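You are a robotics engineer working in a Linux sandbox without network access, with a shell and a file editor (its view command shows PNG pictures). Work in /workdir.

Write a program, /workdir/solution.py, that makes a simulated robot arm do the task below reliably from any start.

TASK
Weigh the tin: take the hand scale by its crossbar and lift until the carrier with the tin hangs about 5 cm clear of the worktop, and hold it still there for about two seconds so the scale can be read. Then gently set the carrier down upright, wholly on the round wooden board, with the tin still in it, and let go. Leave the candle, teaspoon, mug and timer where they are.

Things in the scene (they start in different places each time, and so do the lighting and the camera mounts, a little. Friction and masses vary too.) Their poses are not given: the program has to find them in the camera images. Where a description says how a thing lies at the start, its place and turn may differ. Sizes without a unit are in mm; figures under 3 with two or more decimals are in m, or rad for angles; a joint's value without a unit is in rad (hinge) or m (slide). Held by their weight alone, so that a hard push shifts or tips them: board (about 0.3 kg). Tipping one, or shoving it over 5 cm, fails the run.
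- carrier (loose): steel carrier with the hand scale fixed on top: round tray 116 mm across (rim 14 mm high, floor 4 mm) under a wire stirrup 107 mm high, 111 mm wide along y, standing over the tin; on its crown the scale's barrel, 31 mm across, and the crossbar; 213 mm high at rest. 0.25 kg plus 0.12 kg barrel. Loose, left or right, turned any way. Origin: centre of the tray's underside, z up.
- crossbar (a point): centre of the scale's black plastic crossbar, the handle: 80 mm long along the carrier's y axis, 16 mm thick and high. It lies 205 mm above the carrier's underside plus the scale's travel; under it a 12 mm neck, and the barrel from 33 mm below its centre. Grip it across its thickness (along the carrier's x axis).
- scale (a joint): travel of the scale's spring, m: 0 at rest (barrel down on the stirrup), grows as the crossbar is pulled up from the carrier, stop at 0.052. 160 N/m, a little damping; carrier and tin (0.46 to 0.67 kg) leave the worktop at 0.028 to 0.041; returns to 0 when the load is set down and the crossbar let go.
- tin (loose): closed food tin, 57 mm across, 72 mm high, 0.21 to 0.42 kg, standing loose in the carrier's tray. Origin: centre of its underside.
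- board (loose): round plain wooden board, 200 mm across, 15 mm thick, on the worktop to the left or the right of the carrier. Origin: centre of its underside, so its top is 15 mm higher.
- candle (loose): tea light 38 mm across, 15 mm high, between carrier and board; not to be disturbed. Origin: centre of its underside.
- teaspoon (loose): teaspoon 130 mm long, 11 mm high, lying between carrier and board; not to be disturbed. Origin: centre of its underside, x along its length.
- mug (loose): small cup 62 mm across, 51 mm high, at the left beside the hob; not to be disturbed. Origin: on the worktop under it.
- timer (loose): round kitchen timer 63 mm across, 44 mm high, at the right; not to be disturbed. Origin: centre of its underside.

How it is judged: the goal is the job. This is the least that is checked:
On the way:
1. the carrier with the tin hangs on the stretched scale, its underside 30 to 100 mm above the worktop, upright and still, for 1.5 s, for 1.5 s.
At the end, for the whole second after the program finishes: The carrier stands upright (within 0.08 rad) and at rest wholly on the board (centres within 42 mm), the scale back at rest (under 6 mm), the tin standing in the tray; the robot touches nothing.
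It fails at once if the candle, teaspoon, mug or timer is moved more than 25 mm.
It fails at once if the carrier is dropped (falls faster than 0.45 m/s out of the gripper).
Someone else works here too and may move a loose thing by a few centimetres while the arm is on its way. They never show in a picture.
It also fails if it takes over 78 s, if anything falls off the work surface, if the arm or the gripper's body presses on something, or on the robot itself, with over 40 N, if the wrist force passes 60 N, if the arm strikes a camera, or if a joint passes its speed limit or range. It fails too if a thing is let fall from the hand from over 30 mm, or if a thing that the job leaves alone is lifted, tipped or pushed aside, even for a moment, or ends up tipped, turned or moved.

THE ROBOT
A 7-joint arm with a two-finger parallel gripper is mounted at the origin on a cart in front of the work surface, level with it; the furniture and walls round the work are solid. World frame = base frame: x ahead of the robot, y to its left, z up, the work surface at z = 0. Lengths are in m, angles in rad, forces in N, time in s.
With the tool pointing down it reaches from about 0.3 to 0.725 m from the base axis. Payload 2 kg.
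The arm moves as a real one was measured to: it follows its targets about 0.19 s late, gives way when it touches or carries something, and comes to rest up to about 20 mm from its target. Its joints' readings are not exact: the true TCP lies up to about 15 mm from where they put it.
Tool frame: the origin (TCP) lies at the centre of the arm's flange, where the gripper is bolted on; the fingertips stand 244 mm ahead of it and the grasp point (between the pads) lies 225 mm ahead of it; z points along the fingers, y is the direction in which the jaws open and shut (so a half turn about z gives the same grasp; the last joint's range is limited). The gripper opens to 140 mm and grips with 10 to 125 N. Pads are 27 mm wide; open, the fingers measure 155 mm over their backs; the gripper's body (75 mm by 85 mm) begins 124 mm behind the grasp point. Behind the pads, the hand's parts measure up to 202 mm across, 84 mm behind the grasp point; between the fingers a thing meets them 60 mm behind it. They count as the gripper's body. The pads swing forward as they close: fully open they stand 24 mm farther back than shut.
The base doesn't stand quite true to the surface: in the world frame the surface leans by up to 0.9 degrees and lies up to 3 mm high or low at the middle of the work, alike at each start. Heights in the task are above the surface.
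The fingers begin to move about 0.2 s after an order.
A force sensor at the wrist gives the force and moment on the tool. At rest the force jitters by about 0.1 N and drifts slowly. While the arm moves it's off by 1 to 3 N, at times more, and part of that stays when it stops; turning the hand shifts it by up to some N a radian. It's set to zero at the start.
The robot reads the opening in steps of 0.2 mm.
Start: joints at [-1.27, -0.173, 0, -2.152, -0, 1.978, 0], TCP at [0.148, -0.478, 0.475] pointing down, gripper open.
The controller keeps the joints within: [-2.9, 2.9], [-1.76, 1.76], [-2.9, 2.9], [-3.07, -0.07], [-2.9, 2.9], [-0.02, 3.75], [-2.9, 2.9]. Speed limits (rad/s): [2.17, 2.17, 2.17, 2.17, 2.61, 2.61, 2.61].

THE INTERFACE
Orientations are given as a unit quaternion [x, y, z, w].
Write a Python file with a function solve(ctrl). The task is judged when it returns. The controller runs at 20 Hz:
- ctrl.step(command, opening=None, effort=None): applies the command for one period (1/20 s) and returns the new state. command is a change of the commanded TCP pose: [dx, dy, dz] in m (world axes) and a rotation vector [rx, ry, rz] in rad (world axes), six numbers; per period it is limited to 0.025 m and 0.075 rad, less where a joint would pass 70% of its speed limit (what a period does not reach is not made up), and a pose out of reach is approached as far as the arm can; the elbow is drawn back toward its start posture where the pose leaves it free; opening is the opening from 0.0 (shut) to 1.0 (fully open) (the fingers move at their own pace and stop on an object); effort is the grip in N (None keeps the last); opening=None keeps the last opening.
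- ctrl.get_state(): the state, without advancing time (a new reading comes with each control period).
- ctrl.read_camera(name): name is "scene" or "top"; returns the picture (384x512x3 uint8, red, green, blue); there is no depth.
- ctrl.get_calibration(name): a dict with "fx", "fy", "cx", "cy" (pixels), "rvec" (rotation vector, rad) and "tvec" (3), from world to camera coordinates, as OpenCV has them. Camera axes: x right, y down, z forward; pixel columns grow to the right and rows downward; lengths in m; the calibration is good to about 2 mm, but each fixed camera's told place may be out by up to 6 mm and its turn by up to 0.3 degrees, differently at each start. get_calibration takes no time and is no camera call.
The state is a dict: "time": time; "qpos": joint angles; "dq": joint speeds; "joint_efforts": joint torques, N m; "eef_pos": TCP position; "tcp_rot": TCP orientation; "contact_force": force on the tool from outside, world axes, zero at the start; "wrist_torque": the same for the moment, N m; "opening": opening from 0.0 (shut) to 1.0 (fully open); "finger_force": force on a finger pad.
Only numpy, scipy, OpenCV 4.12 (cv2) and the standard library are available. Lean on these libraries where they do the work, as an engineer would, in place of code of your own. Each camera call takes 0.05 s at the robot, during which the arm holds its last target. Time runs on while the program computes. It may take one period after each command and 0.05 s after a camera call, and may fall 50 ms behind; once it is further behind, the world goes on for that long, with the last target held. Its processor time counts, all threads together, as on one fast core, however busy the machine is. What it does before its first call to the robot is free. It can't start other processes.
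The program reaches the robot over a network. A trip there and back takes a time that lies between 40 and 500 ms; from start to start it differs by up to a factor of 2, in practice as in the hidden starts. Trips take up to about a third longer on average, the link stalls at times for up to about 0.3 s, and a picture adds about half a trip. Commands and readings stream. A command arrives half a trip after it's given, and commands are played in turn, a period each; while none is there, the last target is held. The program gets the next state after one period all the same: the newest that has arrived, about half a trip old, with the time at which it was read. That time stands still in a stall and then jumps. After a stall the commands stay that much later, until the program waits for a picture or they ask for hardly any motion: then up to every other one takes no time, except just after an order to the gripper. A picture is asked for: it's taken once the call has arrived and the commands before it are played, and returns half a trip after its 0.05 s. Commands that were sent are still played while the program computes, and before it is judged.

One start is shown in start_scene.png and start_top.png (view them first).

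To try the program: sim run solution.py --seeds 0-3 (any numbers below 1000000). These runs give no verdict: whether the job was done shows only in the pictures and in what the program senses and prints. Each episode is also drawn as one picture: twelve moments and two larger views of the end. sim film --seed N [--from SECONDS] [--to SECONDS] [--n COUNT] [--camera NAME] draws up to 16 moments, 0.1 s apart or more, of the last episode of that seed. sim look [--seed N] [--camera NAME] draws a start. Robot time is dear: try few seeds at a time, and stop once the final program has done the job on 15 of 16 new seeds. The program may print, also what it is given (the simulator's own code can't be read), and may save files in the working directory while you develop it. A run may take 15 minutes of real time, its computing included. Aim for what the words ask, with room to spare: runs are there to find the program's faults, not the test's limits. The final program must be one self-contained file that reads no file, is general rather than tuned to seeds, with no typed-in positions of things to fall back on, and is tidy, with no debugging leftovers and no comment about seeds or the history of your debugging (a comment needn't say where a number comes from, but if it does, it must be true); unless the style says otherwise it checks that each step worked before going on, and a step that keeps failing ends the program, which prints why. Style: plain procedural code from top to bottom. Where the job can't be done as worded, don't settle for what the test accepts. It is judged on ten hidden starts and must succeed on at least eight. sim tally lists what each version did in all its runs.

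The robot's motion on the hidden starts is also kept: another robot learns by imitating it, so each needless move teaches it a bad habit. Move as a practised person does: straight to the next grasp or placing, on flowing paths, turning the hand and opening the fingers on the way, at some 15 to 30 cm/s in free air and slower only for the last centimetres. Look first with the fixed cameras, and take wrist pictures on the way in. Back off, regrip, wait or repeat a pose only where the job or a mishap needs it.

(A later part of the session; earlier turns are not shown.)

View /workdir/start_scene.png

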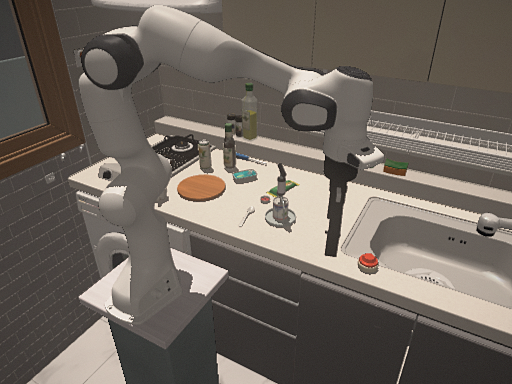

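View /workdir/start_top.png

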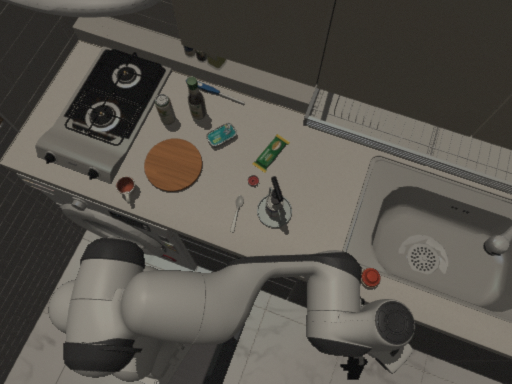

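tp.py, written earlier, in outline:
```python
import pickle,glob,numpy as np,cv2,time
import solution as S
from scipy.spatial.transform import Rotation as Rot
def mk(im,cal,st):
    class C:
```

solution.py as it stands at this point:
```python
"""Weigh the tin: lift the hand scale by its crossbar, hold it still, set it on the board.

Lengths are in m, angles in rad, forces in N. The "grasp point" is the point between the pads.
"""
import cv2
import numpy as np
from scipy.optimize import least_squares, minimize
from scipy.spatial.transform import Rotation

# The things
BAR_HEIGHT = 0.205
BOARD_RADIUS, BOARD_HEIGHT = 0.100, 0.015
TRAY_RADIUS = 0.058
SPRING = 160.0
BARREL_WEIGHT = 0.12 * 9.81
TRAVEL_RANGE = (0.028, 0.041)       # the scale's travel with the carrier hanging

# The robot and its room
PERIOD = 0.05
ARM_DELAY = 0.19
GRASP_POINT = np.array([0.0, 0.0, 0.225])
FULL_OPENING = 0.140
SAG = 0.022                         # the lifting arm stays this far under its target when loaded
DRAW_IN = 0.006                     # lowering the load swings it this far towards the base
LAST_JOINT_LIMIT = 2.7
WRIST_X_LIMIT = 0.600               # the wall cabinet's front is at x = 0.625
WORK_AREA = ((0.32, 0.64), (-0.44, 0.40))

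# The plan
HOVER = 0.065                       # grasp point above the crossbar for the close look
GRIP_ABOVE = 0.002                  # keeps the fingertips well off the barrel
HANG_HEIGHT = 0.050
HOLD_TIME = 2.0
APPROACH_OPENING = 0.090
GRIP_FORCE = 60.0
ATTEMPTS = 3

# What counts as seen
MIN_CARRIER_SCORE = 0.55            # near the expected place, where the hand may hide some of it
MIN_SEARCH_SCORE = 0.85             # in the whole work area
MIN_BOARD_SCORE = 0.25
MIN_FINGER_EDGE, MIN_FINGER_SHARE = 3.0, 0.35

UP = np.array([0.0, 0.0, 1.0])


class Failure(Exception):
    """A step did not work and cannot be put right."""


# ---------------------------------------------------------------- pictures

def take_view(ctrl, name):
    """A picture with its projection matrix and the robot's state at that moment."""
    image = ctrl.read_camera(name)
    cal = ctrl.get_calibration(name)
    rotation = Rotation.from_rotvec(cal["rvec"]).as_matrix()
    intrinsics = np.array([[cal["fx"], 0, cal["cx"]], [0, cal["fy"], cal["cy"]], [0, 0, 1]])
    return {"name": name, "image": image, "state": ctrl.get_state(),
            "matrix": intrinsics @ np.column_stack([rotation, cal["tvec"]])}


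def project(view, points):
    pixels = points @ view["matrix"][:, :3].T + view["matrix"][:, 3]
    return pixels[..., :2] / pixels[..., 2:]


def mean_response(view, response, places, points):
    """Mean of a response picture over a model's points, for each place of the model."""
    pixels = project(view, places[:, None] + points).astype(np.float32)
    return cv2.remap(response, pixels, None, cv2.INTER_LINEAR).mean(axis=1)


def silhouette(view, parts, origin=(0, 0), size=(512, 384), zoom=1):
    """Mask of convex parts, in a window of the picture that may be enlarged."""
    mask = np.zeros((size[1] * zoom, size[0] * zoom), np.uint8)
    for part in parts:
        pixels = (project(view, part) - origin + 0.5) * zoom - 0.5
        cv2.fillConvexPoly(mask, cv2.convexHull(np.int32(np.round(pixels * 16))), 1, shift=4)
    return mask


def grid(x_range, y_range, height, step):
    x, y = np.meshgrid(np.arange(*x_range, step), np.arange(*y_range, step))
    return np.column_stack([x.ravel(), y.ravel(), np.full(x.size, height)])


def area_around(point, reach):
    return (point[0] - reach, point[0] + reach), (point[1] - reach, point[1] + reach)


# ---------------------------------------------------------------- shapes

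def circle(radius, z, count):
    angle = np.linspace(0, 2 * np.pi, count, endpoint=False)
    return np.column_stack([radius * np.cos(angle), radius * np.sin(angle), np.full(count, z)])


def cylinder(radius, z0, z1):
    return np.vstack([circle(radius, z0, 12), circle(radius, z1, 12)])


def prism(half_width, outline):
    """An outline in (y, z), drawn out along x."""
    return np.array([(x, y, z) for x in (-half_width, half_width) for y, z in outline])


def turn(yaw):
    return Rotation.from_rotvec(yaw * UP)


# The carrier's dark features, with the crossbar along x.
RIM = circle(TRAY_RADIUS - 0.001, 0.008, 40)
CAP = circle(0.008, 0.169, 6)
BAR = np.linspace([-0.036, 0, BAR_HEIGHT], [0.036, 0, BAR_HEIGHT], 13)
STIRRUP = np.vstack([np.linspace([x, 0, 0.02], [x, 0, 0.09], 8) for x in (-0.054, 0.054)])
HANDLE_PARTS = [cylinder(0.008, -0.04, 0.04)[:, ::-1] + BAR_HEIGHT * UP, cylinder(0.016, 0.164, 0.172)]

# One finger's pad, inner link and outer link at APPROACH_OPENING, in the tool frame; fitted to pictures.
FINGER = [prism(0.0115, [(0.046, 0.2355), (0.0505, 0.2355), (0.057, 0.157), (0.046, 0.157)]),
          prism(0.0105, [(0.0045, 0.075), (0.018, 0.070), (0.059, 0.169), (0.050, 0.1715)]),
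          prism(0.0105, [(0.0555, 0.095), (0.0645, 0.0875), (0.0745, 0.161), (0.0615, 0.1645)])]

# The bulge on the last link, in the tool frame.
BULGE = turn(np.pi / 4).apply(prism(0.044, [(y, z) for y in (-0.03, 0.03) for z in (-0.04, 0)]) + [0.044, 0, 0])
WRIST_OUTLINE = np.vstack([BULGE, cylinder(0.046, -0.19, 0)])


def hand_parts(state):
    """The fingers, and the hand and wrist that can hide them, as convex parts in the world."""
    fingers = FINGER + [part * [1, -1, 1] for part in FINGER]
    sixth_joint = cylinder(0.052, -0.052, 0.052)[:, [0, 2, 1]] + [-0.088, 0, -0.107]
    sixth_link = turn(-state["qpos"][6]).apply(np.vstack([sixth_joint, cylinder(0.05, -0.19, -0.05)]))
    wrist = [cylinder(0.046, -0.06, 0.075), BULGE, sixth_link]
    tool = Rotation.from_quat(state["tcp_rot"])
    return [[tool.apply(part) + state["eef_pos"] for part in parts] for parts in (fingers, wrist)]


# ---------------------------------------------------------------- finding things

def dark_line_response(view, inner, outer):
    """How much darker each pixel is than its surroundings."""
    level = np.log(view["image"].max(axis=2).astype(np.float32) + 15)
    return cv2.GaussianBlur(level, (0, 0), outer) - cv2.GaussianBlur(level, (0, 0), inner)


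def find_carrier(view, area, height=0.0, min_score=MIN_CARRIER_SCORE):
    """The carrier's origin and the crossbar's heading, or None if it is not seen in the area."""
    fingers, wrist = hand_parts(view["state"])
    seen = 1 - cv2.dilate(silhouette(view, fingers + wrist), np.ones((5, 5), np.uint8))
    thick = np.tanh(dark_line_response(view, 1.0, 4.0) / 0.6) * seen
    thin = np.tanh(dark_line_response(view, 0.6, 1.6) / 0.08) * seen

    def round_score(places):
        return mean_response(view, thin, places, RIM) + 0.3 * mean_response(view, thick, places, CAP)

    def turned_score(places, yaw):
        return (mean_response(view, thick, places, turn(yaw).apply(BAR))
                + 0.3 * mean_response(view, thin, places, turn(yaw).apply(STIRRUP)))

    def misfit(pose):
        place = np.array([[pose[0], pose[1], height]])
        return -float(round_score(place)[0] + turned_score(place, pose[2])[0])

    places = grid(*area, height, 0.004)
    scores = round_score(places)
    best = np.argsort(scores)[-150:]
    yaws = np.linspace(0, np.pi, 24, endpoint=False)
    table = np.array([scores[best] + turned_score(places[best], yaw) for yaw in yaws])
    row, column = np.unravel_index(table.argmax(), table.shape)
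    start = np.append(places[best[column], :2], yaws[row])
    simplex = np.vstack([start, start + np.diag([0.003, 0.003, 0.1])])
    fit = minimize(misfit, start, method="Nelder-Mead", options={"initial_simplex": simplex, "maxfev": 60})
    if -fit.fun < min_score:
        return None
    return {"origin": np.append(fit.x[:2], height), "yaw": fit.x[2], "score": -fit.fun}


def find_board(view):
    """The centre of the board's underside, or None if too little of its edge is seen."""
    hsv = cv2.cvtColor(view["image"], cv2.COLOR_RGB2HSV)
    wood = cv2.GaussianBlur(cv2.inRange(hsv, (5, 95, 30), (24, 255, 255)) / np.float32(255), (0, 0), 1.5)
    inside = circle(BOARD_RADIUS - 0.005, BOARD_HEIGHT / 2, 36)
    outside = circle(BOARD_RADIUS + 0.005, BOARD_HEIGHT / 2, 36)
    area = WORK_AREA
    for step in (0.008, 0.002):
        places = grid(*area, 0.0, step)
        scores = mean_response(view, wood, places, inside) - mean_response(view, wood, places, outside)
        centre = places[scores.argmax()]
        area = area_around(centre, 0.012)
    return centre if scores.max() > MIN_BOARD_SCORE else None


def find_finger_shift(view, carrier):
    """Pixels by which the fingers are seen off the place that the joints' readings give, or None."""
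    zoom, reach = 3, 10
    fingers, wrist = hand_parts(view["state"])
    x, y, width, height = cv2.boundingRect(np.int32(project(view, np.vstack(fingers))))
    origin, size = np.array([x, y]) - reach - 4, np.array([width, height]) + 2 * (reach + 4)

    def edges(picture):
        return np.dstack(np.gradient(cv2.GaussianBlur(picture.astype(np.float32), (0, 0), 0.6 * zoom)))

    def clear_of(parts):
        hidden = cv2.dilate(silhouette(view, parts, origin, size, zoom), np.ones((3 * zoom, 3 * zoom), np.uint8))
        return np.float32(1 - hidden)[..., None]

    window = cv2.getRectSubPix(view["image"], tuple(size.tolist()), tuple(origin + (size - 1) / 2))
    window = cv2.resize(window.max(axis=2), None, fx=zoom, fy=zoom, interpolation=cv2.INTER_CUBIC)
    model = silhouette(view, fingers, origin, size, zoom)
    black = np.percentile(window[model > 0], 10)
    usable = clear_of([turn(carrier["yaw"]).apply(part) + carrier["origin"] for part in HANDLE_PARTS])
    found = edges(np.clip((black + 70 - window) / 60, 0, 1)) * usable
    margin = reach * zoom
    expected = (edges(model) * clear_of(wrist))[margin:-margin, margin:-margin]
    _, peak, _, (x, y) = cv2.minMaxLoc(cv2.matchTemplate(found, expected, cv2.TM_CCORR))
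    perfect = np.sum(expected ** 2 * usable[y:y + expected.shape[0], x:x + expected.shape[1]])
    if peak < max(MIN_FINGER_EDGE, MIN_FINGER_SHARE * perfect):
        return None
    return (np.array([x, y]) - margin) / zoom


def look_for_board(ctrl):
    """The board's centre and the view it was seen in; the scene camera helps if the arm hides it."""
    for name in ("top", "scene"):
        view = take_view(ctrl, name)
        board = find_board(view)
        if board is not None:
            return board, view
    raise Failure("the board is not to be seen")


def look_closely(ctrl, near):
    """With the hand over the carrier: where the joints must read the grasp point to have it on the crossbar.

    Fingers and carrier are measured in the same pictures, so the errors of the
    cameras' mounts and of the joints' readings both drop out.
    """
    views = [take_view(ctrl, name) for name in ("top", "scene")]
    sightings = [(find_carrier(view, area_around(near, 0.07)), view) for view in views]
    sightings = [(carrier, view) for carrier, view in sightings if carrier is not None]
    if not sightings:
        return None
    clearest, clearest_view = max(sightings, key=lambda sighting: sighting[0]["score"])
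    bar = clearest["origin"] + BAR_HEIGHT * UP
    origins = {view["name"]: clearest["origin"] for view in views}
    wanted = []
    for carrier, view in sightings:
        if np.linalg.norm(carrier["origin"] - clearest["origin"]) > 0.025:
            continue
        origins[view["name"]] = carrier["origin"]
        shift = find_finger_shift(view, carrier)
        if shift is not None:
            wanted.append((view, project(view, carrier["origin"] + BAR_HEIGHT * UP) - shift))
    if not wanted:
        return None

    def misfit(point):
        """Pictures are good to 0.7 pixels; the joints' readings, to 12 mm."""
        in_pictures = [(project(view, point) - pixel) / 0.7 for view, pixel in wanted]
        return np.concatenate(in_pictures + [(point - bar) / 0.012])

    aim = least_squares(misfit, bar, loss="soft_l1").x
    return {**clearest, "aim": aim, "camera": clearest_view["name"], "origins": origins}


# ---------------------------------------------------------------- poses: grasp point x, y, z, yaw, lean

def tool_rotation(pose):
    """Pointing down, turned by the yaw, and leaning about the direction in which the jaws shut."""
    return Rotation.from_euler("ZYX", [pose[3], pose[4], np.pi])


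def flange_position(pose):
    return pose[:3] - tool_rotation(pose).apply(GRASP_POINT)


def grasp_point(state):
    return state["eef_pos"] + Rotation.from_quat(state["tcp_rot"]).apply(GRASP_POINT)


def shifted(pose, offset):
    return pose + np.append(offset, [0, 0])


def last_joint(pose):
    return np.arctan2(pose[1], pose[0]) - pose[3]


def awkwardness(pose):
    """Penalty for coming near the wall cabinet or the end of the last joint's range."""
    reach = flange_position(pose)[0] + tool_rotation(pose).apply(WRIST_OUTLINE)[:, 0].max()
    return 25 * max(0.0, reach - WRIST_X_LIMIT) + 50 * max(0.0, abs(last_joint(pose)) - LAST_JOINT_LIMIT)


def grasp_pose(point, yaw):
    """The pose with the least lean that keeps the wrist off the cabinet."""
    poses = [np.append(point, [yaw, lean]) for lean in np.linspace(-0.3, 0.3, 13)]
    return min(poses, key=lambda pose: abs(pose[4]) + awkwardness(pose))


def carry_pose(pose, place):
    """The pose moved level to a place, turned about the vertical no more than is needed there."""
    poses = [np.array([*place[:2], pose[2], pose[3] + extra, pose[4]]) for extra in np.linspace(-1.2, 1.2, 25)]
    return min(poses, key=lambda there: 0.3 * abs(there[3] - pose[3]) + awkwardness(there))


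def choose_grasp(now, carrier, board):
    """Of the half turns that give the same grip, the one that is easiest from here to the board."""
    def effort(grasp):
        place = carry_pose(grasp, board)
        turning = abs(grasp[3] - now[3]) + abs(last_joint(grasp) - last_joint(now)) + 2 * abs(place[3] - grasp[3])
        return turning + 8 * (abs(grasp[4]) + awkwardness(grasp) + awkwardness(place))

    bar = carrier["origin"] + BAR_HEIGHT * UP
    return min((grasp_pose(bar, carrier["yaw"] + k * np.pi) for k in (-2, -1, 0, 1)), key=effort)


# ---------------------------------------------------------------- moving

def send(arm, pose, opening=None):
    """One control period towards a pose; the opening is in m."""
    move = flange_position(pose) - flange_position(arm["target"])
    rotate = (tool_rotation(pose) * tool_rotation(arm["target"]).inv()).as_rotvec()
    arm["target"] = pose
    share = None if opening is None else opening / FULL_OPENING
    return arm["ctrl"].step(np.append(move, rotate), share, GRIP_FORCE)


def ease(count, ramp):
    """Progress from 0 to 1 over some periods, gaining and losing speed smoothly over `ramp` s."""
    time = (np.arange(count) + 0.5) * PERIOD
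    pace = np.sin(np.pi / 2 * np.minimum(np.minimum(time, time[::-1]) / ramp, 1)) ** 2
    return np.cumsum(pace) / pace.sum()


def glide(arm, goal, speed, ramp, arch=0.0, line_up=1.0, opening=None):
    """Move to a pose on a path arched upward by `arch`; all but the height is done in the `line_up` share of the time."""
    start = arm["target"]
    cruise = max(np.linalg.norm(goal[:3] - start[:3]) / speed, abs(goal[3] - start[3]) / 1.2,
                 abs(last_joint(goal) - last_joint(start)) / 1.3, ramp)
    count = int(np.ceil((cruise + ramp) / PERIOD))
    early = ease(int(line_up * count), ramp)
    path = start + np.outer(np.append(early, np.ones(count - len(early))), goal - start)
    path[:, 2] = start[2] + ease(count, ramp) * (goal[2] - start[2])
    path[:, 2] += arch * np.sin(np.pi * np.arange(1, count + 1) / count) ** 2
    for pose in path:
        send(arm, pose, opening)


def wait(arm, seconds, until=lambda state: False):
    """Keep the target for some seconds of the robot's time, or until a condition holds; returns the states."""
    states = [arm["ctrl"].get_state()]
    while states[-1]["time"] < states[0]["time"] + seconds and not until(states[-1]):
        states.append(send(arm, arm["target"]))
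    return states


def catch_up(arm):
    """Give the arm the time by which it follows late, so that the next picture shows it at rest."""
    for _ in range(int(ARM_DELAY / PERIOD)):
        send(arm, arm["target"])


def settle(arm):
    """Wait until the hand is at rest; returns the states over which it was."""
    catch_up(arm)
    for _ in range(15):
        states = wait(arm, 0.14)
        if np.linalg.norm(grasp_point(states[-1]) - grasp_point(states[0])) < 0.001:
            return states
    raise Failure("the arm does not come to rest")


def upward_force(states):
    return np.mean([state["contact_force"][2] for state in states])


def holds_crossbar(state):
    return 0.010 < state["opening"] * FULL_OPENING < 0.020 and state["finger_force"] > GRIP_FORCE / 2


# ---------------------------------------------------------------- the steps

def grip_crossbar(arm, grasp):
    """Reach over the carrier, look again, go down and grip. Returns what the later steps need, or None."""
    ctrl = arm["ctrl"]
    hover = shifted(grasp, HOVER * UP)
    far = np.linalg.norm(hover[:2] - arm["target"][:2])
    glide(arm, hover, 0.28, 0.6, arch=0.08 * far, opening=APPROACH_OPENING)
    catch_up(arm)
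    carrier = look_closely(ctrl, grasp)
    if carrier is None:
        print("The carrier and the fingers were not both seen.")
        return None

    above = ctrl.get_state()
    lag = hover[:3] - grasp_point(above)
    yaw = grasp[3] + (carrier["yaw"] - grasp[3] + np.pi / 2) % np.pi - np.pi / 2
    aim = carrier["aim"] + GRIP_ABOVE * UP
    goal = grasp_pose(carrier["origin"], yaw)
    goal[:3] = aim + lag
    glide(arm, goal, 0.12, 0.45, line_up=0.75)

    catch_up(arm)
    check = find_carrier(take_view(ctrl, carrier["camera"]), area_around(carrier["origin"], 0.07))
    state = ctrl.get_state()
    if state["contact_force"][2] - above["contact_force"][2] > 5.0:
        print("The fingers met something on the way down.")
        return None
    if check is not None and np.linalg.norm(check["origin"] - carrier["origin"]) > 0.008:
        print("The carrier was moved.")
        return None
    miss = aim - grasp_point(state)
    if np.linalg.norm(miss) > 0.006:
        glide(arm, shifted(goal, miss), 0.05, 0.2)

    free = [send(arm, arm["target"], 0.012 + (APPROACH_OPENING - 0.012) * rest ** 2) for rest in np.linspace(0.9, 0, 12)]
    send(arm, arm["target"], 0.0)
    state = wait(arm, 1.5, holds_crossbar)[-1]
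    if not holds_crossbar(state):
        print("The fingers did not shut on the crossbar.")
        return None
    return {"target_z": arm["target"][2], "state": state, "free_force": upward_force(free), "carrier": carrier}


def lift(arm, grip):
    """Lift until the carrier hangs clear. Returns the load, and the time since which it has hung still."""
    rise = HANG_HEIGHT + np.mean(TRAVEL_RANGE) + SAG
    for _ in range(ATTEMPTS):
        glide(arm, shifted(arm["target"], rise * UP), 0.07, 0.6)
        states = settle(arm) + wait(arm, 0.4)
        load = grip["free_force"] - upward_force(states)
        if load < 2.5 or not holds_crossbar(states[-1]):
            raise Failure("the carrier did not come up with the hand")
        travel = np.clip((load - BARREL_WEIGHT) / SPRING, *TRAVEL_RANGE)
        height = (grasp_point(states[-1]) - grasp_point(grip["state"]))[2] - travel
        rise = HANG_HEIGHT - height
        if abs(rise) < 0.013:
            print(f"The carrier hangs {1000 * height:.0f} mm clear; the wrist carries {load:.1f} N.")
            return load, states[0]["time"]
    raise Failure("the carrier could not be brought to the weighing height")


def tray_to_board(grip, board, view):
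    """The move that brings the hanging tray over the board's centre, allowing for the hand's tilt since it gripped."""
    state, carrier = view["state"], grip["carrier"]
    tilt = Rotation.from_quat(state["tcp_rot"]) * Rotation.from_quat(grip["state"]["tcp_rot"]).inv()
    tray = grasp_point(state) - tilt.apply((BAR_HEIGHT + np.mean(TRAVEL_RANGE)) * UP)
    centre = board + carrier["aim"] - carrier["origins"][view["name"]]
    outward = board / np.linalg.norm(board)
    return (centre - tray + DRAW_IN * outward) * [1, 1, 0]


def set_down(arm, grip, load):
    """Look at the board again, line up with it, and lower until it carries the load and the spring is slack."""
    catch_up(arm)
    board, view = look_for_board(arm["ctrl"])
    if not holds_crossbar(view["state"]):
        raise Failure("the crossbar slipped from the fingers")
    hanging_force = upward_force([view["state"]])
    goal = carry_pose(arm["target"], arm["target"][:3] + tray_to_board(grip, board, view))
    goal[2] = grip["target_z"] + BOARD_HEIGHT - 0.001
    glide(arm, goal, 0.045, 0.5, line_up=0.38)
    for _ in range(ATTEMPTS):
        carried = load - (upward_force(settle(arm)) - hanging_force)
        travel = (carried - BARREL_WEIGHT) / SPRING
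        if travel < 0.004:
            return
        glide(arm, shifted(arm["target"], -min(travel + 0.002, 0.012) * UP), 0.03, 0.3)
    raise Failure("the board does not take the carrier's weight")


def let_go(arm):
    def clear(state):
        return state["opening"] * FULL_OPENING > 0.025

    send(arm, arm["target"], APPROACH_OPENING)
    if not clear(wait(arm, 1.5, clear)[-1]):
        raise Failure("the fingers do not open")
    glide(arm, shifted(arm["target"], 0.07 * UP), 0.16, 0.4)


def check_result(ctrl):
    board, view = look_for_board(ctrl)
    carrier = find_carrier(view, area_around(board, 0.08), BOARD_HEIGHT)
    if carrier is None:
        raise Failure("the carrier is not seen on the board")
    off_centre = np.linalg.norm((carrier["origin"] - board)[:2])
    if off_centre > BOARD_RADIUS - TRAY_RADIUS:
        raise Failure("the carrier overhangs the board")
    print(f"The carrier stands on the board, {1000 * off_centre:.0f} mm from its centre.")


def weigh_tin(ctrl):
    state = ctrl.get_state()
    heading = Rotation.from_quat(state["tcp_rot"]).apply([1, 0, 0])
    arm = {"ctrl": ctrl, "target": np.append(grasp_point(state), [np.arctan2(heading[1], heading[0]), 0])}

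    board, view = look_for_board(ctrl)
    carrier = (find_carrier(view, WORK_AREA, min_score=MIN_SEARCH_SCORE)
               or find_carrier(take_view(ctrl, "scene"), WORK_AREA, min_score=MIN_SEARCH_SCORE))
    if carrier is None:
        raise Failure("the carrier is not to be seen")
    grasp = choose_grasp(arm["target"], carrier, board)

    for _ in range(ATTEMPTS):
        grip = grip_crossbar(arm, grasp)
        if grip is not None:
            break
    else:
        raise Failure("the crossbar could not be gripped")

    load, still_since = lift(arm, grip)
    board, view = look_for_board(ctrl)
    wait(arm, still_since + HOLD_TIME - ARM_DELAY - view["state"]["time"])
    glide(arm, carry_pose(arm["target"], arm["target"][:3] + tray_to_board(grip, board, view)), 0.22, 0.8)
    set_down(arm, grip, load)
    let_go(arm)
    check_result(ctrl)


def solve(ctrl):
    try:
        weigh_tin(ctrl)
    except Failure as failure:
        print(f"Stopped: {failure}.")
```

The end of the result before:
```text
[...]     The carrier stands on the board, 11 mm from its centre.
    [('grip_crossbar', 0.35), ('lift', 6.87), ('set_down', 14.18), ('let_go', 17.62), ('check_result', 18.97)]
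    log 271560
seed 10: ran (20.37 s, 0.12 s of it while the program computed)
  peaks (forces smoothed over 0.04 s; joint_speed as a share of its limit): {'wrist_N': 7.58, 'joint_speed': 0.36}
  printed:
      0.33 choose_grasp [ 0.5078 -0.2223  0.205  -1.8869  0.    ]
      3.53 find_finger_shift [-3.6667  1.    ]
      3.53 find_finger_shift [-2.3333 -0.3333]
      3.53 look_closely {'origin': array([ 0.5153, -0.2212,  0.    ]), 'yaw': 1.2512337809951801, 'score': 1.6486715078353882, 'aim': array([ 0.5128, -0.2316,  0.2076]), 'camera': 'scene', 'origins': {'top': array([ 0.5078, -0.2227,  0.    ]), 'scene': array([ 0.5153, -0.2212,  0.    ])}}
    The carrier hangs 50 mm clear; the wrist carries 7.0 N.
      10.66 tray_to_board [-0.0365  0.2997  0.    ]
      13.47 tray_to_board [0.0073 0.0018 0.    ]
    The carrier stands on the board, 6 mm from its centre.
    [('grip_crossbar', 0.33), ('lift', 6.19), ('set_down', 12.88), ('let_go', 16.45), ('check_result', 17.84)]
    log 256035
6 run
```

```bash
cd /workdir; ls pics | grep film; sim film --seed 8 --from 13.4 --to 14.6 --n 2 --camera scene;  sim film --seed 8 --from 13.4 --to 14.6 --n 2 --camera top; python - <<'E'
import pickle,glob,numpy as np,cv2
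T=[]
for f in sorted(glob.glob('data/g*'))[:16:3]:
    d=pickle.load(open(f,'rb'))
    T.append(np.hstack([cv2.resize(d[c][:60,:256,::-1],None,fx=3.5,fy=3.5,interpolation=cv2.INTER_CUBIC) for c in('top','scene')]))
cv2.imwrite('pics/z.png',(255*(np.vstack(T)/255)**.7).astype(np.uint8))
E
```

View /workdir/pics/z.png

```text
film_18_1.png
film_18_2.png
film_20_7.png
film_20_8.png
film_24_1.png
film_24_2.png
film_24_3.png
film_24_4.png
film_30_10.png
film_30_5.png
film_30_6.png
film_30_7.png
film_30_8.png
film_30_9.png
picture: /workdir/pics/part_1_8.png
picture: /workdir/pics/part_2_8.png
```

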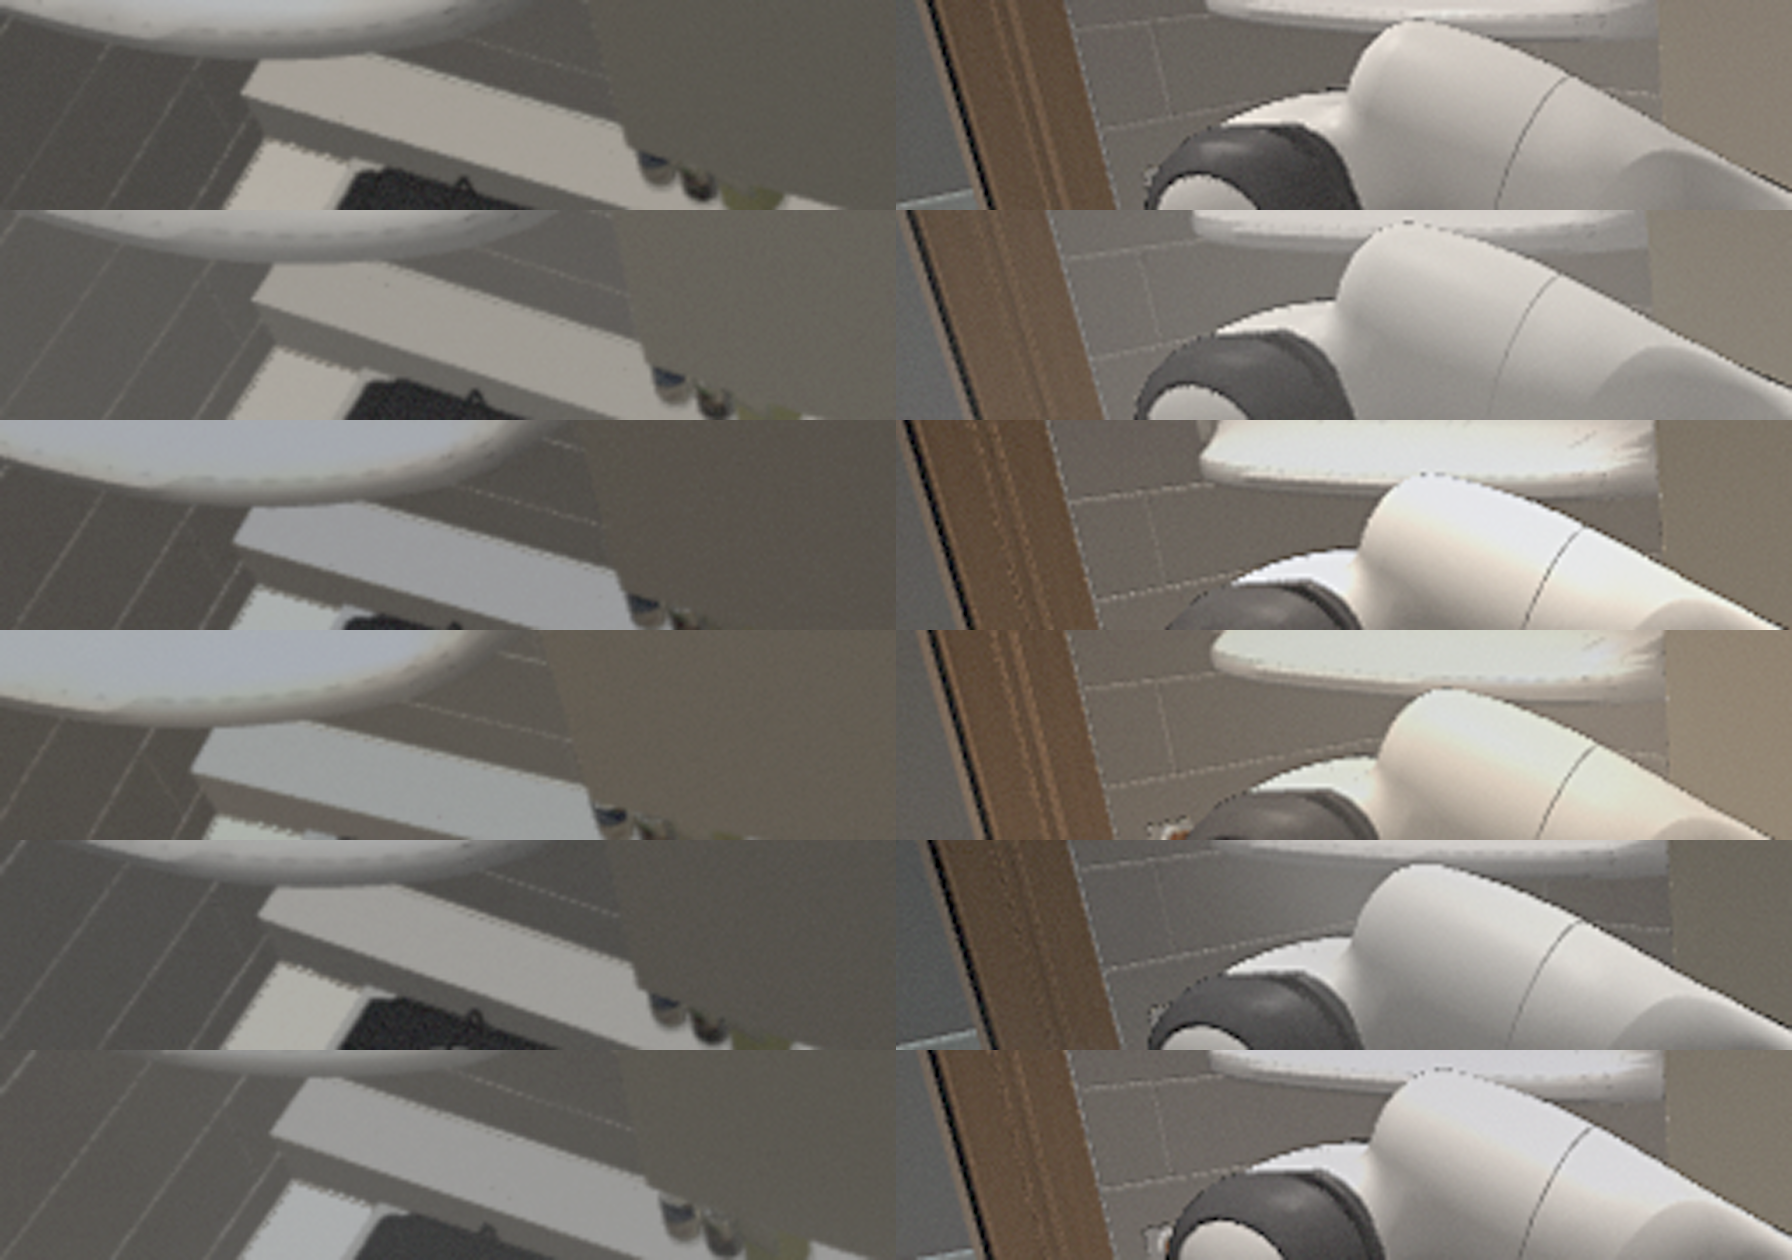

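View /workdir/pics/film_30_8.png

```bash
cd /workdir; sim look --camera foo; python - <<'E'
import pickle,glob,numpy as np,cv2
import solution as S
from tp import mk
np.set_printoptions(precision=3,suppress=True,linewidth=200)
# candidate rim outline: back-project the rim seen in both cameras on several heights
d=pickle.load(open(sorted(glob.glob('data/g*'))[6],'rb'))
def back(c,uv,z):
    M=mk(d[c],d['cal_'+c],d['s0'])['matrix'];H=np.c_[M[:,0],M[:,1],M[:,2]*z+M[:,3]];p=np.linalg.solve(H,[*uv,1]);return p[:2]/p[2]
top=[(0,462),(100,488),(200,502),(300,506),(400,494),(480,472),(540,440),(570,420)]
sc=[(1200,468),(1215,483),(1300,490),(1400,494),(1500,496),(1600,496),(1655,492)]
for z in(.6,.65,.7,.75):
    print(z);print(np.array([back('top',(u/3.5,(v-420)/3.5),z) for u,v in top]).T);print(np.array([back('scene',((u-896)/3.5,(v-420)/3.5),z) for u,v in sc]).T)
for f in glob.glob('logs/r_*')+glob.glob('logs/e_*'):
    D=pickle.load(open(f,'rb'));s=max((l[0] for l in D['L']),key=lambda s:s['eef_pos'][1]+s['eef_pos'][2]);print(f,s['eef_pos'],s['qpos'])
E
```

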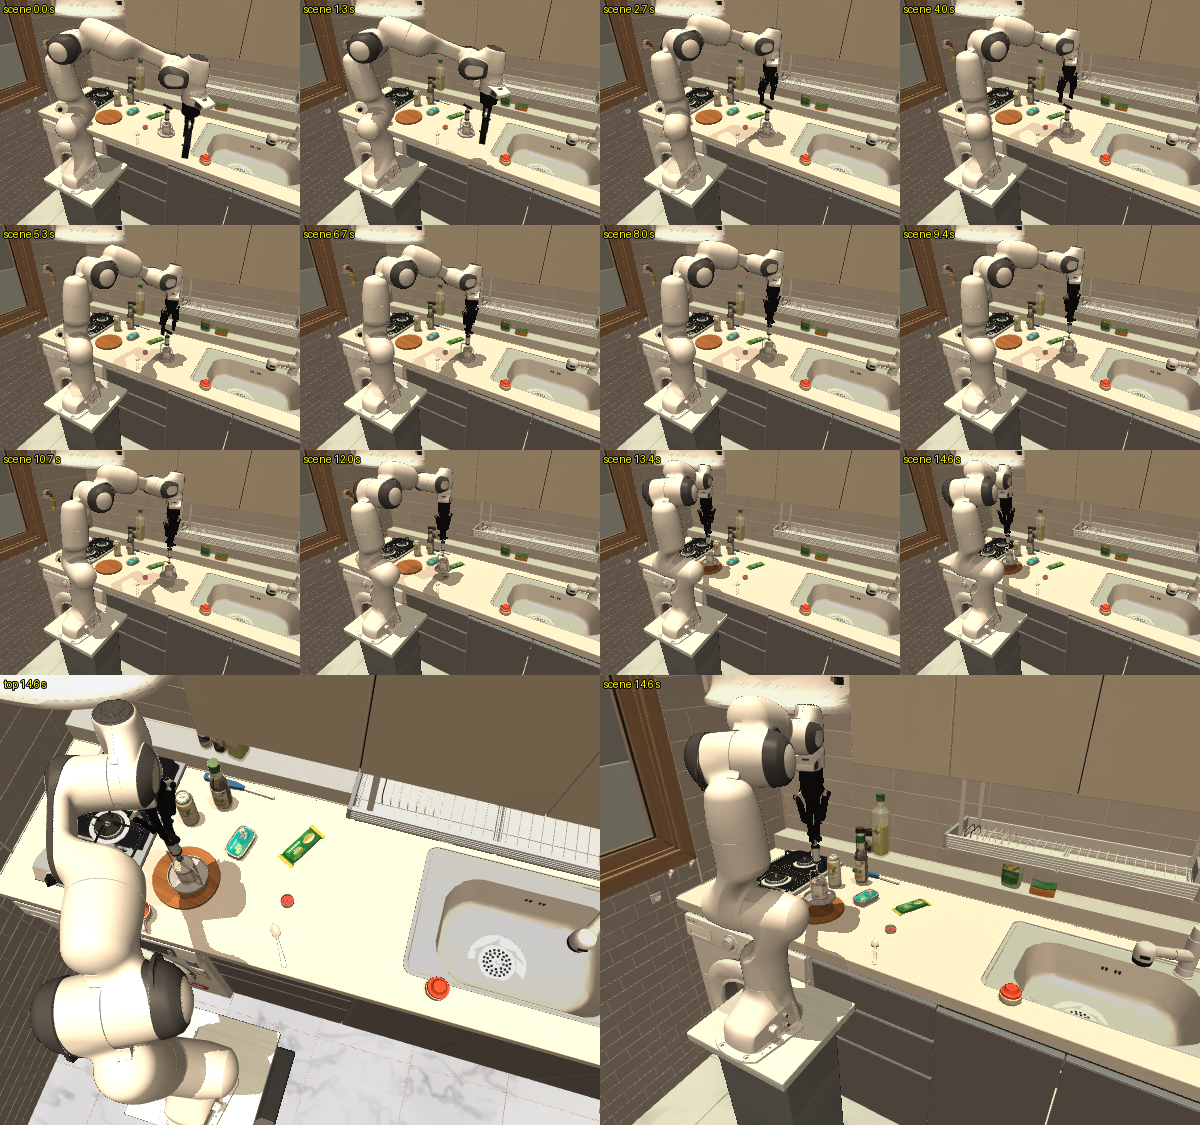

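```text
0.6
[[0.537 0.538 0.549 0.566 0.595 0.628 0.664 0.686]
 [0.523 0.451 0.384 0.321 0.264 0.223 0.196 0.184]]
[[1.082 0.948 0.938 0.963 1.002 1.058 1.124]
 [1.354 1.163 0.977 0.81  0.665 0.536 0.49 ]]
0.65
[[0.504 0.506 0.515 0.532 0.559 0.59  0.624 0.644]
 [0.473 0.405 0.343 0.284 0.231 0.191 0.167 0.155]]
[[0.74  0.633 0.626 0.645 0.677 0.721 0.773]
 [0.934 0.783 0.636 0.503 0.388 0.286 0.249]]
0.7
[[0.472 0.473 0.482 0.497 0.523 0.551 0.583 0.602]
 [0.423 0.36  0.301 0.247 0.197 0.16  0.137 0.127]]
[[0.398 0.319 0.313 0.328 0.351 0.384 0.422]
 [0.515 0.403 0.294 0.196 0.111 0.036 0.009]]
0.75
[[0.439 0.441 0.449 0.463 0.487 0.513 0.543 0.561]
 [0.373 0.314 0.26  0.209 0.163 0.129 0.108 0.098]]
[[ 0.055  0.004  0.001  0.01   0.025  0.046  0.071]
 [ 0.096  0.023 -0.047 -0.111 -0.166 -0.215 -0.232]]
logs/r_260544.pk [0.479 0.057 0.528] [-0.139 -0.25   0.231 -2.085  0.057  1.824  0.075]
logs/r_274379.pk [0.489 0.123 0.526] [ 0.199 -0.178  0.041 -2.022  0.025  1.832  0.697]
logs/r_258410.pk [0.47  0.153 0.527] [-0.052 -0.218  0.333 -2.047  0.078  1.822  1.619]
logs/r_271560.pk [0.535 0.145 0.524] [ 0.184 -0.023  0.078 -1.854  0.017  1.822  0.862]
logs/r_257627.pk [0.457 0.194 0.525] [ 0.317 -0.203  0.074 -2.051  0.035  1.84   0.241]
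logs/r_257684.pk [0.577 0.023 0.52 ] [-0.1    0.053  0.144 -1.772 -0.016  1.811  1.741]
logs/r_256035.pk [0.491 0.062 0.528] [-0.115 -0.204  0.219 -2.034  0.045  1.8    1.955]
logs/r_294039.pk [0.502 0.149 0.533] [-0.035 -0.12   0.303 -1.932  0.053  1.789 -0.313]
logs/r_257784.pk [0.456 0.098 0.523] [ 0.122 -0.292  0.077 -2.147  0.038  1.843  1.19 ]
logs/e_552_32.pk [0.559 0.032 0.496] [ 0.035  0.007  0.019 -1.886  0.018  1.868 -1.33 ]
logs/e_448_-241.pk [0.472 0.162 0.517] [ 0.307 -0.195  0.021 -2.068  0.017  1.88   1.786]
refused: cameras: scene, top
```

```bash
cd /workdir; cat > ev.py <<'E'
import pickle,glob,sys,os,numpy as np,cv2,solution as S
from tp import mk
from scipy.spatial.transform import Rotation as Rot
from scipy.optimize import minimize
np.set_printoptions(precision=0,suppress=True,linewidth=220)
for f in sorted(glob.glob('logs/r_*'),key=os.path.getmtime)[-int(sys.argv[1]):]:
    D=pickle.load(open(f,'rb'));L=D['L'];ev=dict(D['ev']);res=dict(D['res']);c=res['look_closely']
    V=[(mk(im,D['cal'][n],st),n,e) for n,im,st,e in D['P']]
    fin=[]
    for v,n,e in V[-2:]:
        b=S.find_board(v);k=None if b is None else S.find_carrier(v,S.area_around(b,.08),.015)
        fin.append(None if k is None else 1e3*(k['origin']-b)[:2])
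    # hang height by the scene camera (ring + stirrup), x and y from the top camera
    def tray(v,p,yaw):
        thin=np.tanh(S.dark_line_response(v,.6,1.6)/.08);pts=np.vstack([S.RIM,S.turn(yaw).apply(S.STIRRUP)])
        return S.mean_response(v,thin,p,pts)
    hv={n:v for v,n,e in V if e=='lift'};h=None
    if 'scene' in hv:
        d=S.grid((-.02,.02),(-.02,.02),0,.001);best=(-9,)
        for z in np.arange(.03,.08,.002):
            sc=sum(tray(hv[n],c['origins'][n]+d+[0,0,z],c['yaw']) for n in hv)
            if sc.max()>best[0]:best=(sc.max(),z,d[sc.argmax()])
        h='%.0f drift %s'%(1e3*best[1],1e3*best[2][:2])
    t=np.array([l[0]['time'] for l in L]);G=np.array([S.grasp_point(l[0]) for l in L]);F=np.array([l[0]['contact_force'] for l in L]);op=np.array([l[0]['opening'] for l in L])*140
    i=np.where((t<ev['lift'])&(op>30))[0][-1];miss=1e3*(G[i]-c['aim'])
    j=np.searchsorted(t,ev['lift']);k=np.searchsorted(t,ev['set_down']);top=G[j:k,2].copy()
    g0=G[np.where(t<=[v for v,n,e in V if e=='lift'][0]['state']['time'])[0][-1]];st=t[(np.linalg.norm(G-g0,axis=1)<.002)&(t>ev['lift'])&(t<ev['set_down'])]
    a=[v for v,n,e in V if e=='set_down'][0]['state'];cmd=L[k][1]+D['s0']['eef_pos']
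    r=np.searchsorted(t,ev['let_go']);Fr=F[r-2:r+3,2].mean()-F[r+14:r+18,2].mean()
    q=np.array([l[0]['qpos'] for l in L])
    print(f[7:13],'miss',miss,'Fclose %.1f'%np.linalg.norm(F[i:j+5]-F[i],axis=1).max(),'hang',h,'still %.1f'%np.ptp(st),'arrive err',1e3*(a['eef_pos']-cmd),'Frelease %.1f'%Fr,'final',*fin,'board y %.2f'%G[-1,1],'q7max %.1f'%abs(q[:,6]).max())
E
python ev.py 5
```

```text
257627 miss [4. 3. 6.] Fclose 2.3 hang 58 drift [4. 4.] still 2.6 arrive err [ -2.   3. -17.] Frelease 5.3 final [ 1. 11.] [ 1. 11.] board y -0.28 q7max 0.6
294039 miss [ 3. -1.  4.] Fclose 5.2 hang 56 drift [ 1. -3.] still 2.6 arrive err [ -4.  -2. -17.] Frelease 2.2 final [-12.   3.] [-12.   4.] board y 0.16 q7max 1.1
257784 miss [4. 2. 8.] Fclose 3.8 hang 50 drift [8. 4.] still 2.7 arrive err [ -1.   2. -18.] Frelease 3.6 final [8. 8.] [9. 6.] board y -0.28 q7max 1.2
256035 miss [ 5. -2.  3.] Fclose 4.5 hang 50 drift [ 5. -9.] still 2.6 arrive err [  8.  -1. -16.] Frelease -0.5 final [-5.  4.] [-6.  2.] board y 0.07 q7max 2.0
271560 miss [4. 2. 4.] Fclose 3.8 hang 58 drift [9. 3.] still 2.6 arrive err [ -3.   3. -16.] Frelease 2.3 final [11.  3.] [9. 1.] board y -0.32 q7max 0.9
```

```bash
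cd /workdir; python - <<'E'
import pickle,glob,os,numpy as np,solution as S
np.set_printoptions(precision=0,suppress=True)
for f in sorted(glob.glob('logs/r_*'),key=os.path.getmtime):
    D=pickle.load(open(f,'rb'));L=D['L'];t=np.array([l[0]['time'] for l in L]);out=[]
    for n,im,st,e in D['P'][2:4]:
        k=np.where(t<st['time']-1e-3)[0][-1];cmd=L[k][1]+S.grasp_point(D['s0']);g=S.grasp_point(st);a=np.arctan2(g[1],g[0])
        out.append(1e3*S.turn(-a).apply(g-cmd))
    print(f,*out,'%.2f'%a)
s=open('solution.py').read()
def rep(a,b):
    global s
    assert s.count(a)==1,a
    s=s.replace(a,b)
def between(a,b,new):
    global s
    i=s.index(a);j=s.index(b,i);s=s[:i]+new+s[j:]
rep("WRIST_X_LIMIT = 0.600               # the wall cabinet's front is at x = 0.625\n",'''# Fixed furniture at the wrist's height, measured from the pictures: the wall cabinet's front, the cooker hood's rim.
CABINET_X = 0.625
HOOD_CENTRE, HOOD_RADIUS = np.array([0.755, 0.390]), 0.282
CLEARANCE = 0.025
''')
rep("WRIST_OUTLINE = np.vstack([BULGE, cylinder(0.046, -0.19, 0)])\n","WRIST_TOP = cylinder(0.047, -0.19, -0.12)\nWRIST_OUTLINE = np.vstack([BULGE, circle(0.047, 0, 12), WRIST_TOP])\n")
rep("# The bulge on the last link, in the tool frame.","# The wrist in the tool frame: the bulge on the last link, and the column over the flange.")
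rep("[pose[3], pose[4], np.pi])","np.insert(pose[..., 3:], 2, np.pi, axis=-1))")
between("def last_joint","# ---------------------------------------------------------------- moving",'''def last_joint(pose):
    return np.arctan2(pose[..., 1], pose[..., 0]) - pose[..., 3]


def poses_at(point, yaws, leans):
    yaws, leans = np.broadcast_arrays(yaws, leans)
    return np.column_stack([np.tile(point, (len(yaws), 1)), yaws, leans])


def awkwardness(poses):
    """Penalty for each pose for bringing the wrist near the furniture, or the last joint near its limit."""
    axes = tool_rotation(poses).inv().as_matrix()
    wrist = poses[:, None, :3] + (WRIST_OUTLINE - GRASP_POINT) @ axes
    to_cabinet = CABINET_X - wrist[..., 0].max(axis=1)
    to_hood = np.linalg.norm(wrist[:, -len(WRIST_TOP):, :2] - HOOD_CENTRE, axis=2).min(axis=1) - HOOD_RADIUS
    return (300 * np.maximum(0, CLEARANCE - np.minimum(to_cabinet, to_hood))
            + 100 * np.maximum(0, np.abs(last_joint(poses)) - LAST_JOINT_LIMIT))


def choose_grasp(now, carrier, board):
    """The grip on the crossbar that is easiest from here to the board.

    A half turn gives the same grip, and so does a lean along the crossbar, which takes the wrist away from
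    the furniture. The lean can't change once gripped, so it allows for the board being pushed towards the hood.
    """
    choices = np.meshgrid(carrier["yaw"] + np.pi * np.arange(-2, 2), LEANS, CARRY_TURNS)
    yaws, leans, turns = (choice.ravel() for choice in choices)
    grasps = poses_at(carrier["origin"] + BAR_HEIGHT * UP, yaws, leans)
    places = poses_at(board + BAR_HEIGHT * UP, yaws + turns, leans)
    to_hood = HOOD_CENTRE - board[:2]
    pushed = shifted(places, np.append(0.035 * to_hood / np.linalg.norm(to_hood), 0))
    effort = (np.abs(yaws - now[3]) + np.abs(last_joint(grasps) - last_joint(now)) + 2 * np.abs(turns)
              + 4 * np.abs(leans) + 3 * np.abs(leans - now[4])
              + awkwardness(grasps) + awkwardness(places) + awkwardness((grasps + places) / 2)
              + 0.3 * awkwardness(pushed))
    return grasps[effort.argmin()]


def carry_pose(pose, move):
    """The pose after a move, turned about the vertical no more than is needed there."""
    poses = poses_at(pose[:3] + move, pose[3] + CARRY_TURNS, pose[4])
    return poses[np.argmin(2 * np.abs(CARRY_TURNS) + awkwardness(poses))]


''')
rep("ATTEMPTS = 3\n","LEANS = np.linspace(-0.35, 0.35, 15)\nCARRY_TURNS = np.linspace(-1.2, 1.2, 17)\nATTEMPTS = 3\n")
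rep('''    cruise = max(np.linalg.norm(goal[:3] - start[:3]) / speed, abs(goal[3] - start[3]) / 1.2,
                 abs(last_joint(goal) - last_joint(start)) / 1.3, ramp)
''','''    turning = max(abs(goal[3] - start[3]) / 1.2, abs(last_joint(goal) - last_joint(start)) / 1.3,
                  abs(goal[4] - start[4]) / 0.4)
    cruise = max(np.linalg.norm(goal[:3] - start[:3]) / speed, turning / line_up, ramp)
''')
rep('arm["target"][:3] + tray_to_board(grip, board, view))\n','tray_to_board(grip, board, view))\n')
rep('arm["target"][:3] + tray_to_board(grip, board, view)), 0.22','tray_to_board(grip, board, view)), 0.22')
rep('''    yaw = grasp[3] + (carrier["yaw"] - grasp[3] + np.pi / 2) % np.pi - np.pi / 2
''','')
rep('goal = grasp_pose(carrier["origin"], yaw)','goal = choose_grasp(hover, carrier, board)')
rep("def grip_crossbar(arm, grasp):","def grip_crossbar(arm, grasp, board):")
rep("grip_crossbar(arm, grasp)\n","grip_crossbar(arm, grasp, board)\n")
open('solution.py','w').write(s)
E
cat > tplan.py <<'E'
import numpy as np,solution as S,time
from scipy.spatial.transform import Rotation
np.set_printoptions(precision=2,suppress=True,linewidth=200)
rng=np.random.default_rng(0);now=np.array([.148,-.478,.25,-1.27,0])
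def clear(P):
    P=np.atleast_2d(P);w=P[:,None,:3]+(S.WRIST_OUTLINE-S.GRASP_POINT)@S.tool_rotation(P).inv().as_matrix()
    return min((S.CABINET_X-w[...,0]).min(),(np.linalg.norm(w[:,-24:,:2]-S.HOOD_CENTRE,axis=2)-S.HOOD_RADIUS).min())
out=[];t=time.process_time()
for i in range(600):
    l=np.array([rng.uniform(.40,.56),rng.uniform(0,.21),0]);r=np.array([rng.uniform(.40,.54),rng.uniform(-.32,-.12),0])
    if i%2:c,b=l,r
    else:c,b=r,np.array([rng.uniform(.42,.52),rng.uniform(0,.25),0])
    y=rng.uniform(0,np.pi);g=S.choose_grasp(now,{'origin':c,'yaw':y},b)
    a=rng.uniform(0,7);d=.035*np.array([np.cos(a),np.sin(a),0]);mv=rng.integers(3)
    c2=c+d*(mv==0);g2=S.choose_grasp(g,{'origin':c2,'yaw':y+rng.normal()*.03},b);p=S.carry_pose(g2,b-c2);p2=S.carry_pose(p,d*(mv==1))
    out.append([min(clear(np.linspace(now,g,30)),clear(np.linspace(g,g2,8))),clear(np.linspace(g2,p,20)),clear(np.linspace(p,p2,8)),abs(g[4]),abs(g2[4]-g[4]),abs(g2[3]-g[3]),abs(p[3]-g2[3]),abs(p2[3]-p[3]),max(abs(S.last_joint(x)) for x in(g,g2,p,p2)),abs(g[3]+1.27)])
    if min(out[-1][:3])<.008 or out[-1][5]>1:print(mv,c,c2,b,g,g2[3:],np.array(out[-1][:3])*1e3)
out=np.array(out);print((time.process_time()-t)/600)
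print('reach carry place | lean dlean dyaw turn turn2 q7 rot');print(np.percentile(out*([1e3]*3+[1]*7),[0,2,10,50,80,90,98,100],axis=0))
E
OMP_NUM_THREADS=1 python tplan.py
```

```text
logs/r_257684.pk [-8.  1. -4.] [-6.  1. -3.] 0.04
logs/r_260544.pk [-8.  2. -4.] [-4.  3. -2.] -0.41
logs/r_274379.pk [-7.  1. -4.] [-4.  2. -1.] 0.25
logs/r_258410.pk [-8. -0. -4.] [-3.  3. -1.] -0.51
logs/r_257627.pk [-8.  2. -3.] [-3.  3. -0.] 0.41
logs/r_294039.pk [-6.  3. -4.] [-3.  4. -2.] -0.59
logs/r_257784.pk [-8.  1. -4.] [-4.  2.  0.] 0.22
logs/r_256035.pk [-8.  2. -3.] [-3.  2. -2.] -0.42
logs/r_271560.pk [-7.  2. -4.] [-3.  3. -1.] 0.27
0 [0.56 0.12 0.  ] [0.56 0.16 0.  ] [ 0.44 -0.28  0.  ] [ 0.56  0.12  0.2  -1.03  0.05] [-1.05  0.1 ] [-14.51 -14.51 112.59]
1 [0.51 0.21 0.  ] [0.51 0.21 0.  ] [ 0.48 -0.23  0.  ] [ 0.51  0.21  0.2  -0.9  -0.35] [-0.9  -0.35] [ -0.14   0.83 114.83]
0 [0.56 0.15 0.  ] [0.52 0.14 0.  ] [ 0.48 -0.16  0.  ] [ 0.56  0.15  0.2  -1.12  0.1 ] [-1.12  0.1 ] [ 0.68 24.19 77.71]
0 [0.55 0.19 0.  ] [0.56 0.22 0.  ] [ 0.42 -0.31  0.  ] [ 0.55  0.19  0.2  -0.91  0.2 ] [-0.88 -0.35] [-61.13 -50.22 210.54]
2 [0.55 0.18 0.  ] [0.55 0.18 0.  ] [ 0.5  -0.17  0.  ] [ 0.55  0.18  0.2  -0.7  -0.35] [-0.65 -0.35] [ -4.33   0.56 136.92]
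1 [0.54 0.17 0.  ] [0.54 0.17 0.  ] [ 0.48 -0.19  0.  ] [ 0.54  0.17  0.2  -0.9   0.15] [-0.93  0.15] [-9.25 -8.01 58.87]
2 [0.53 0.21 0.  ] [0.53 0.21 0.  ] [ 0.44 -0.28  0.  ] [ 0.53  0.21  0.2  -1.11  0.3 ] [-1.13  0.3 ] [-1.67  0.98 88.79]
0 [0.51 0.16 0.  ] [0.54 0.14 0.  ] [ 0.52 -0.28  0.  ] [ 0.51  0.16  0.2  -0.89 -0.35] [-0.84 -0.35] [  7.23   7.23 109.55]
0.025263737388333332
reach carry place | lean dlean dyaw turn turn2 q7 rot
[[-61.13 -50.22   9.1    0.     0.     0.     0.     0.     0.22   0.01]
 [ 14.86  22.94  29.15   0.     0.     0.     0.     0.     0.37   0.04]
 [ 27.24  28.11  38.45   0.     0.     0.     0.     0.     0.53   0.15]
 [ 74.49  57.01  72.73   0.     0.     0.02   0.     0.     1.13   0.74]
 [126.73  80.54 121.36   0.15   0.     0.04   0.     0.     1.97   1.43]
 [149.08  95.7  139.62   0.2    0.     0.05   0.     0.     2.24   1.77]
 [173.34 125.57 175.44   0.35   0.1    0.07   0.15   0.     2.54   2.02]
 [203.61 148.4  230.07   0.35   0.55   0.1    0.3    0.75   2.67   2.39]]
```

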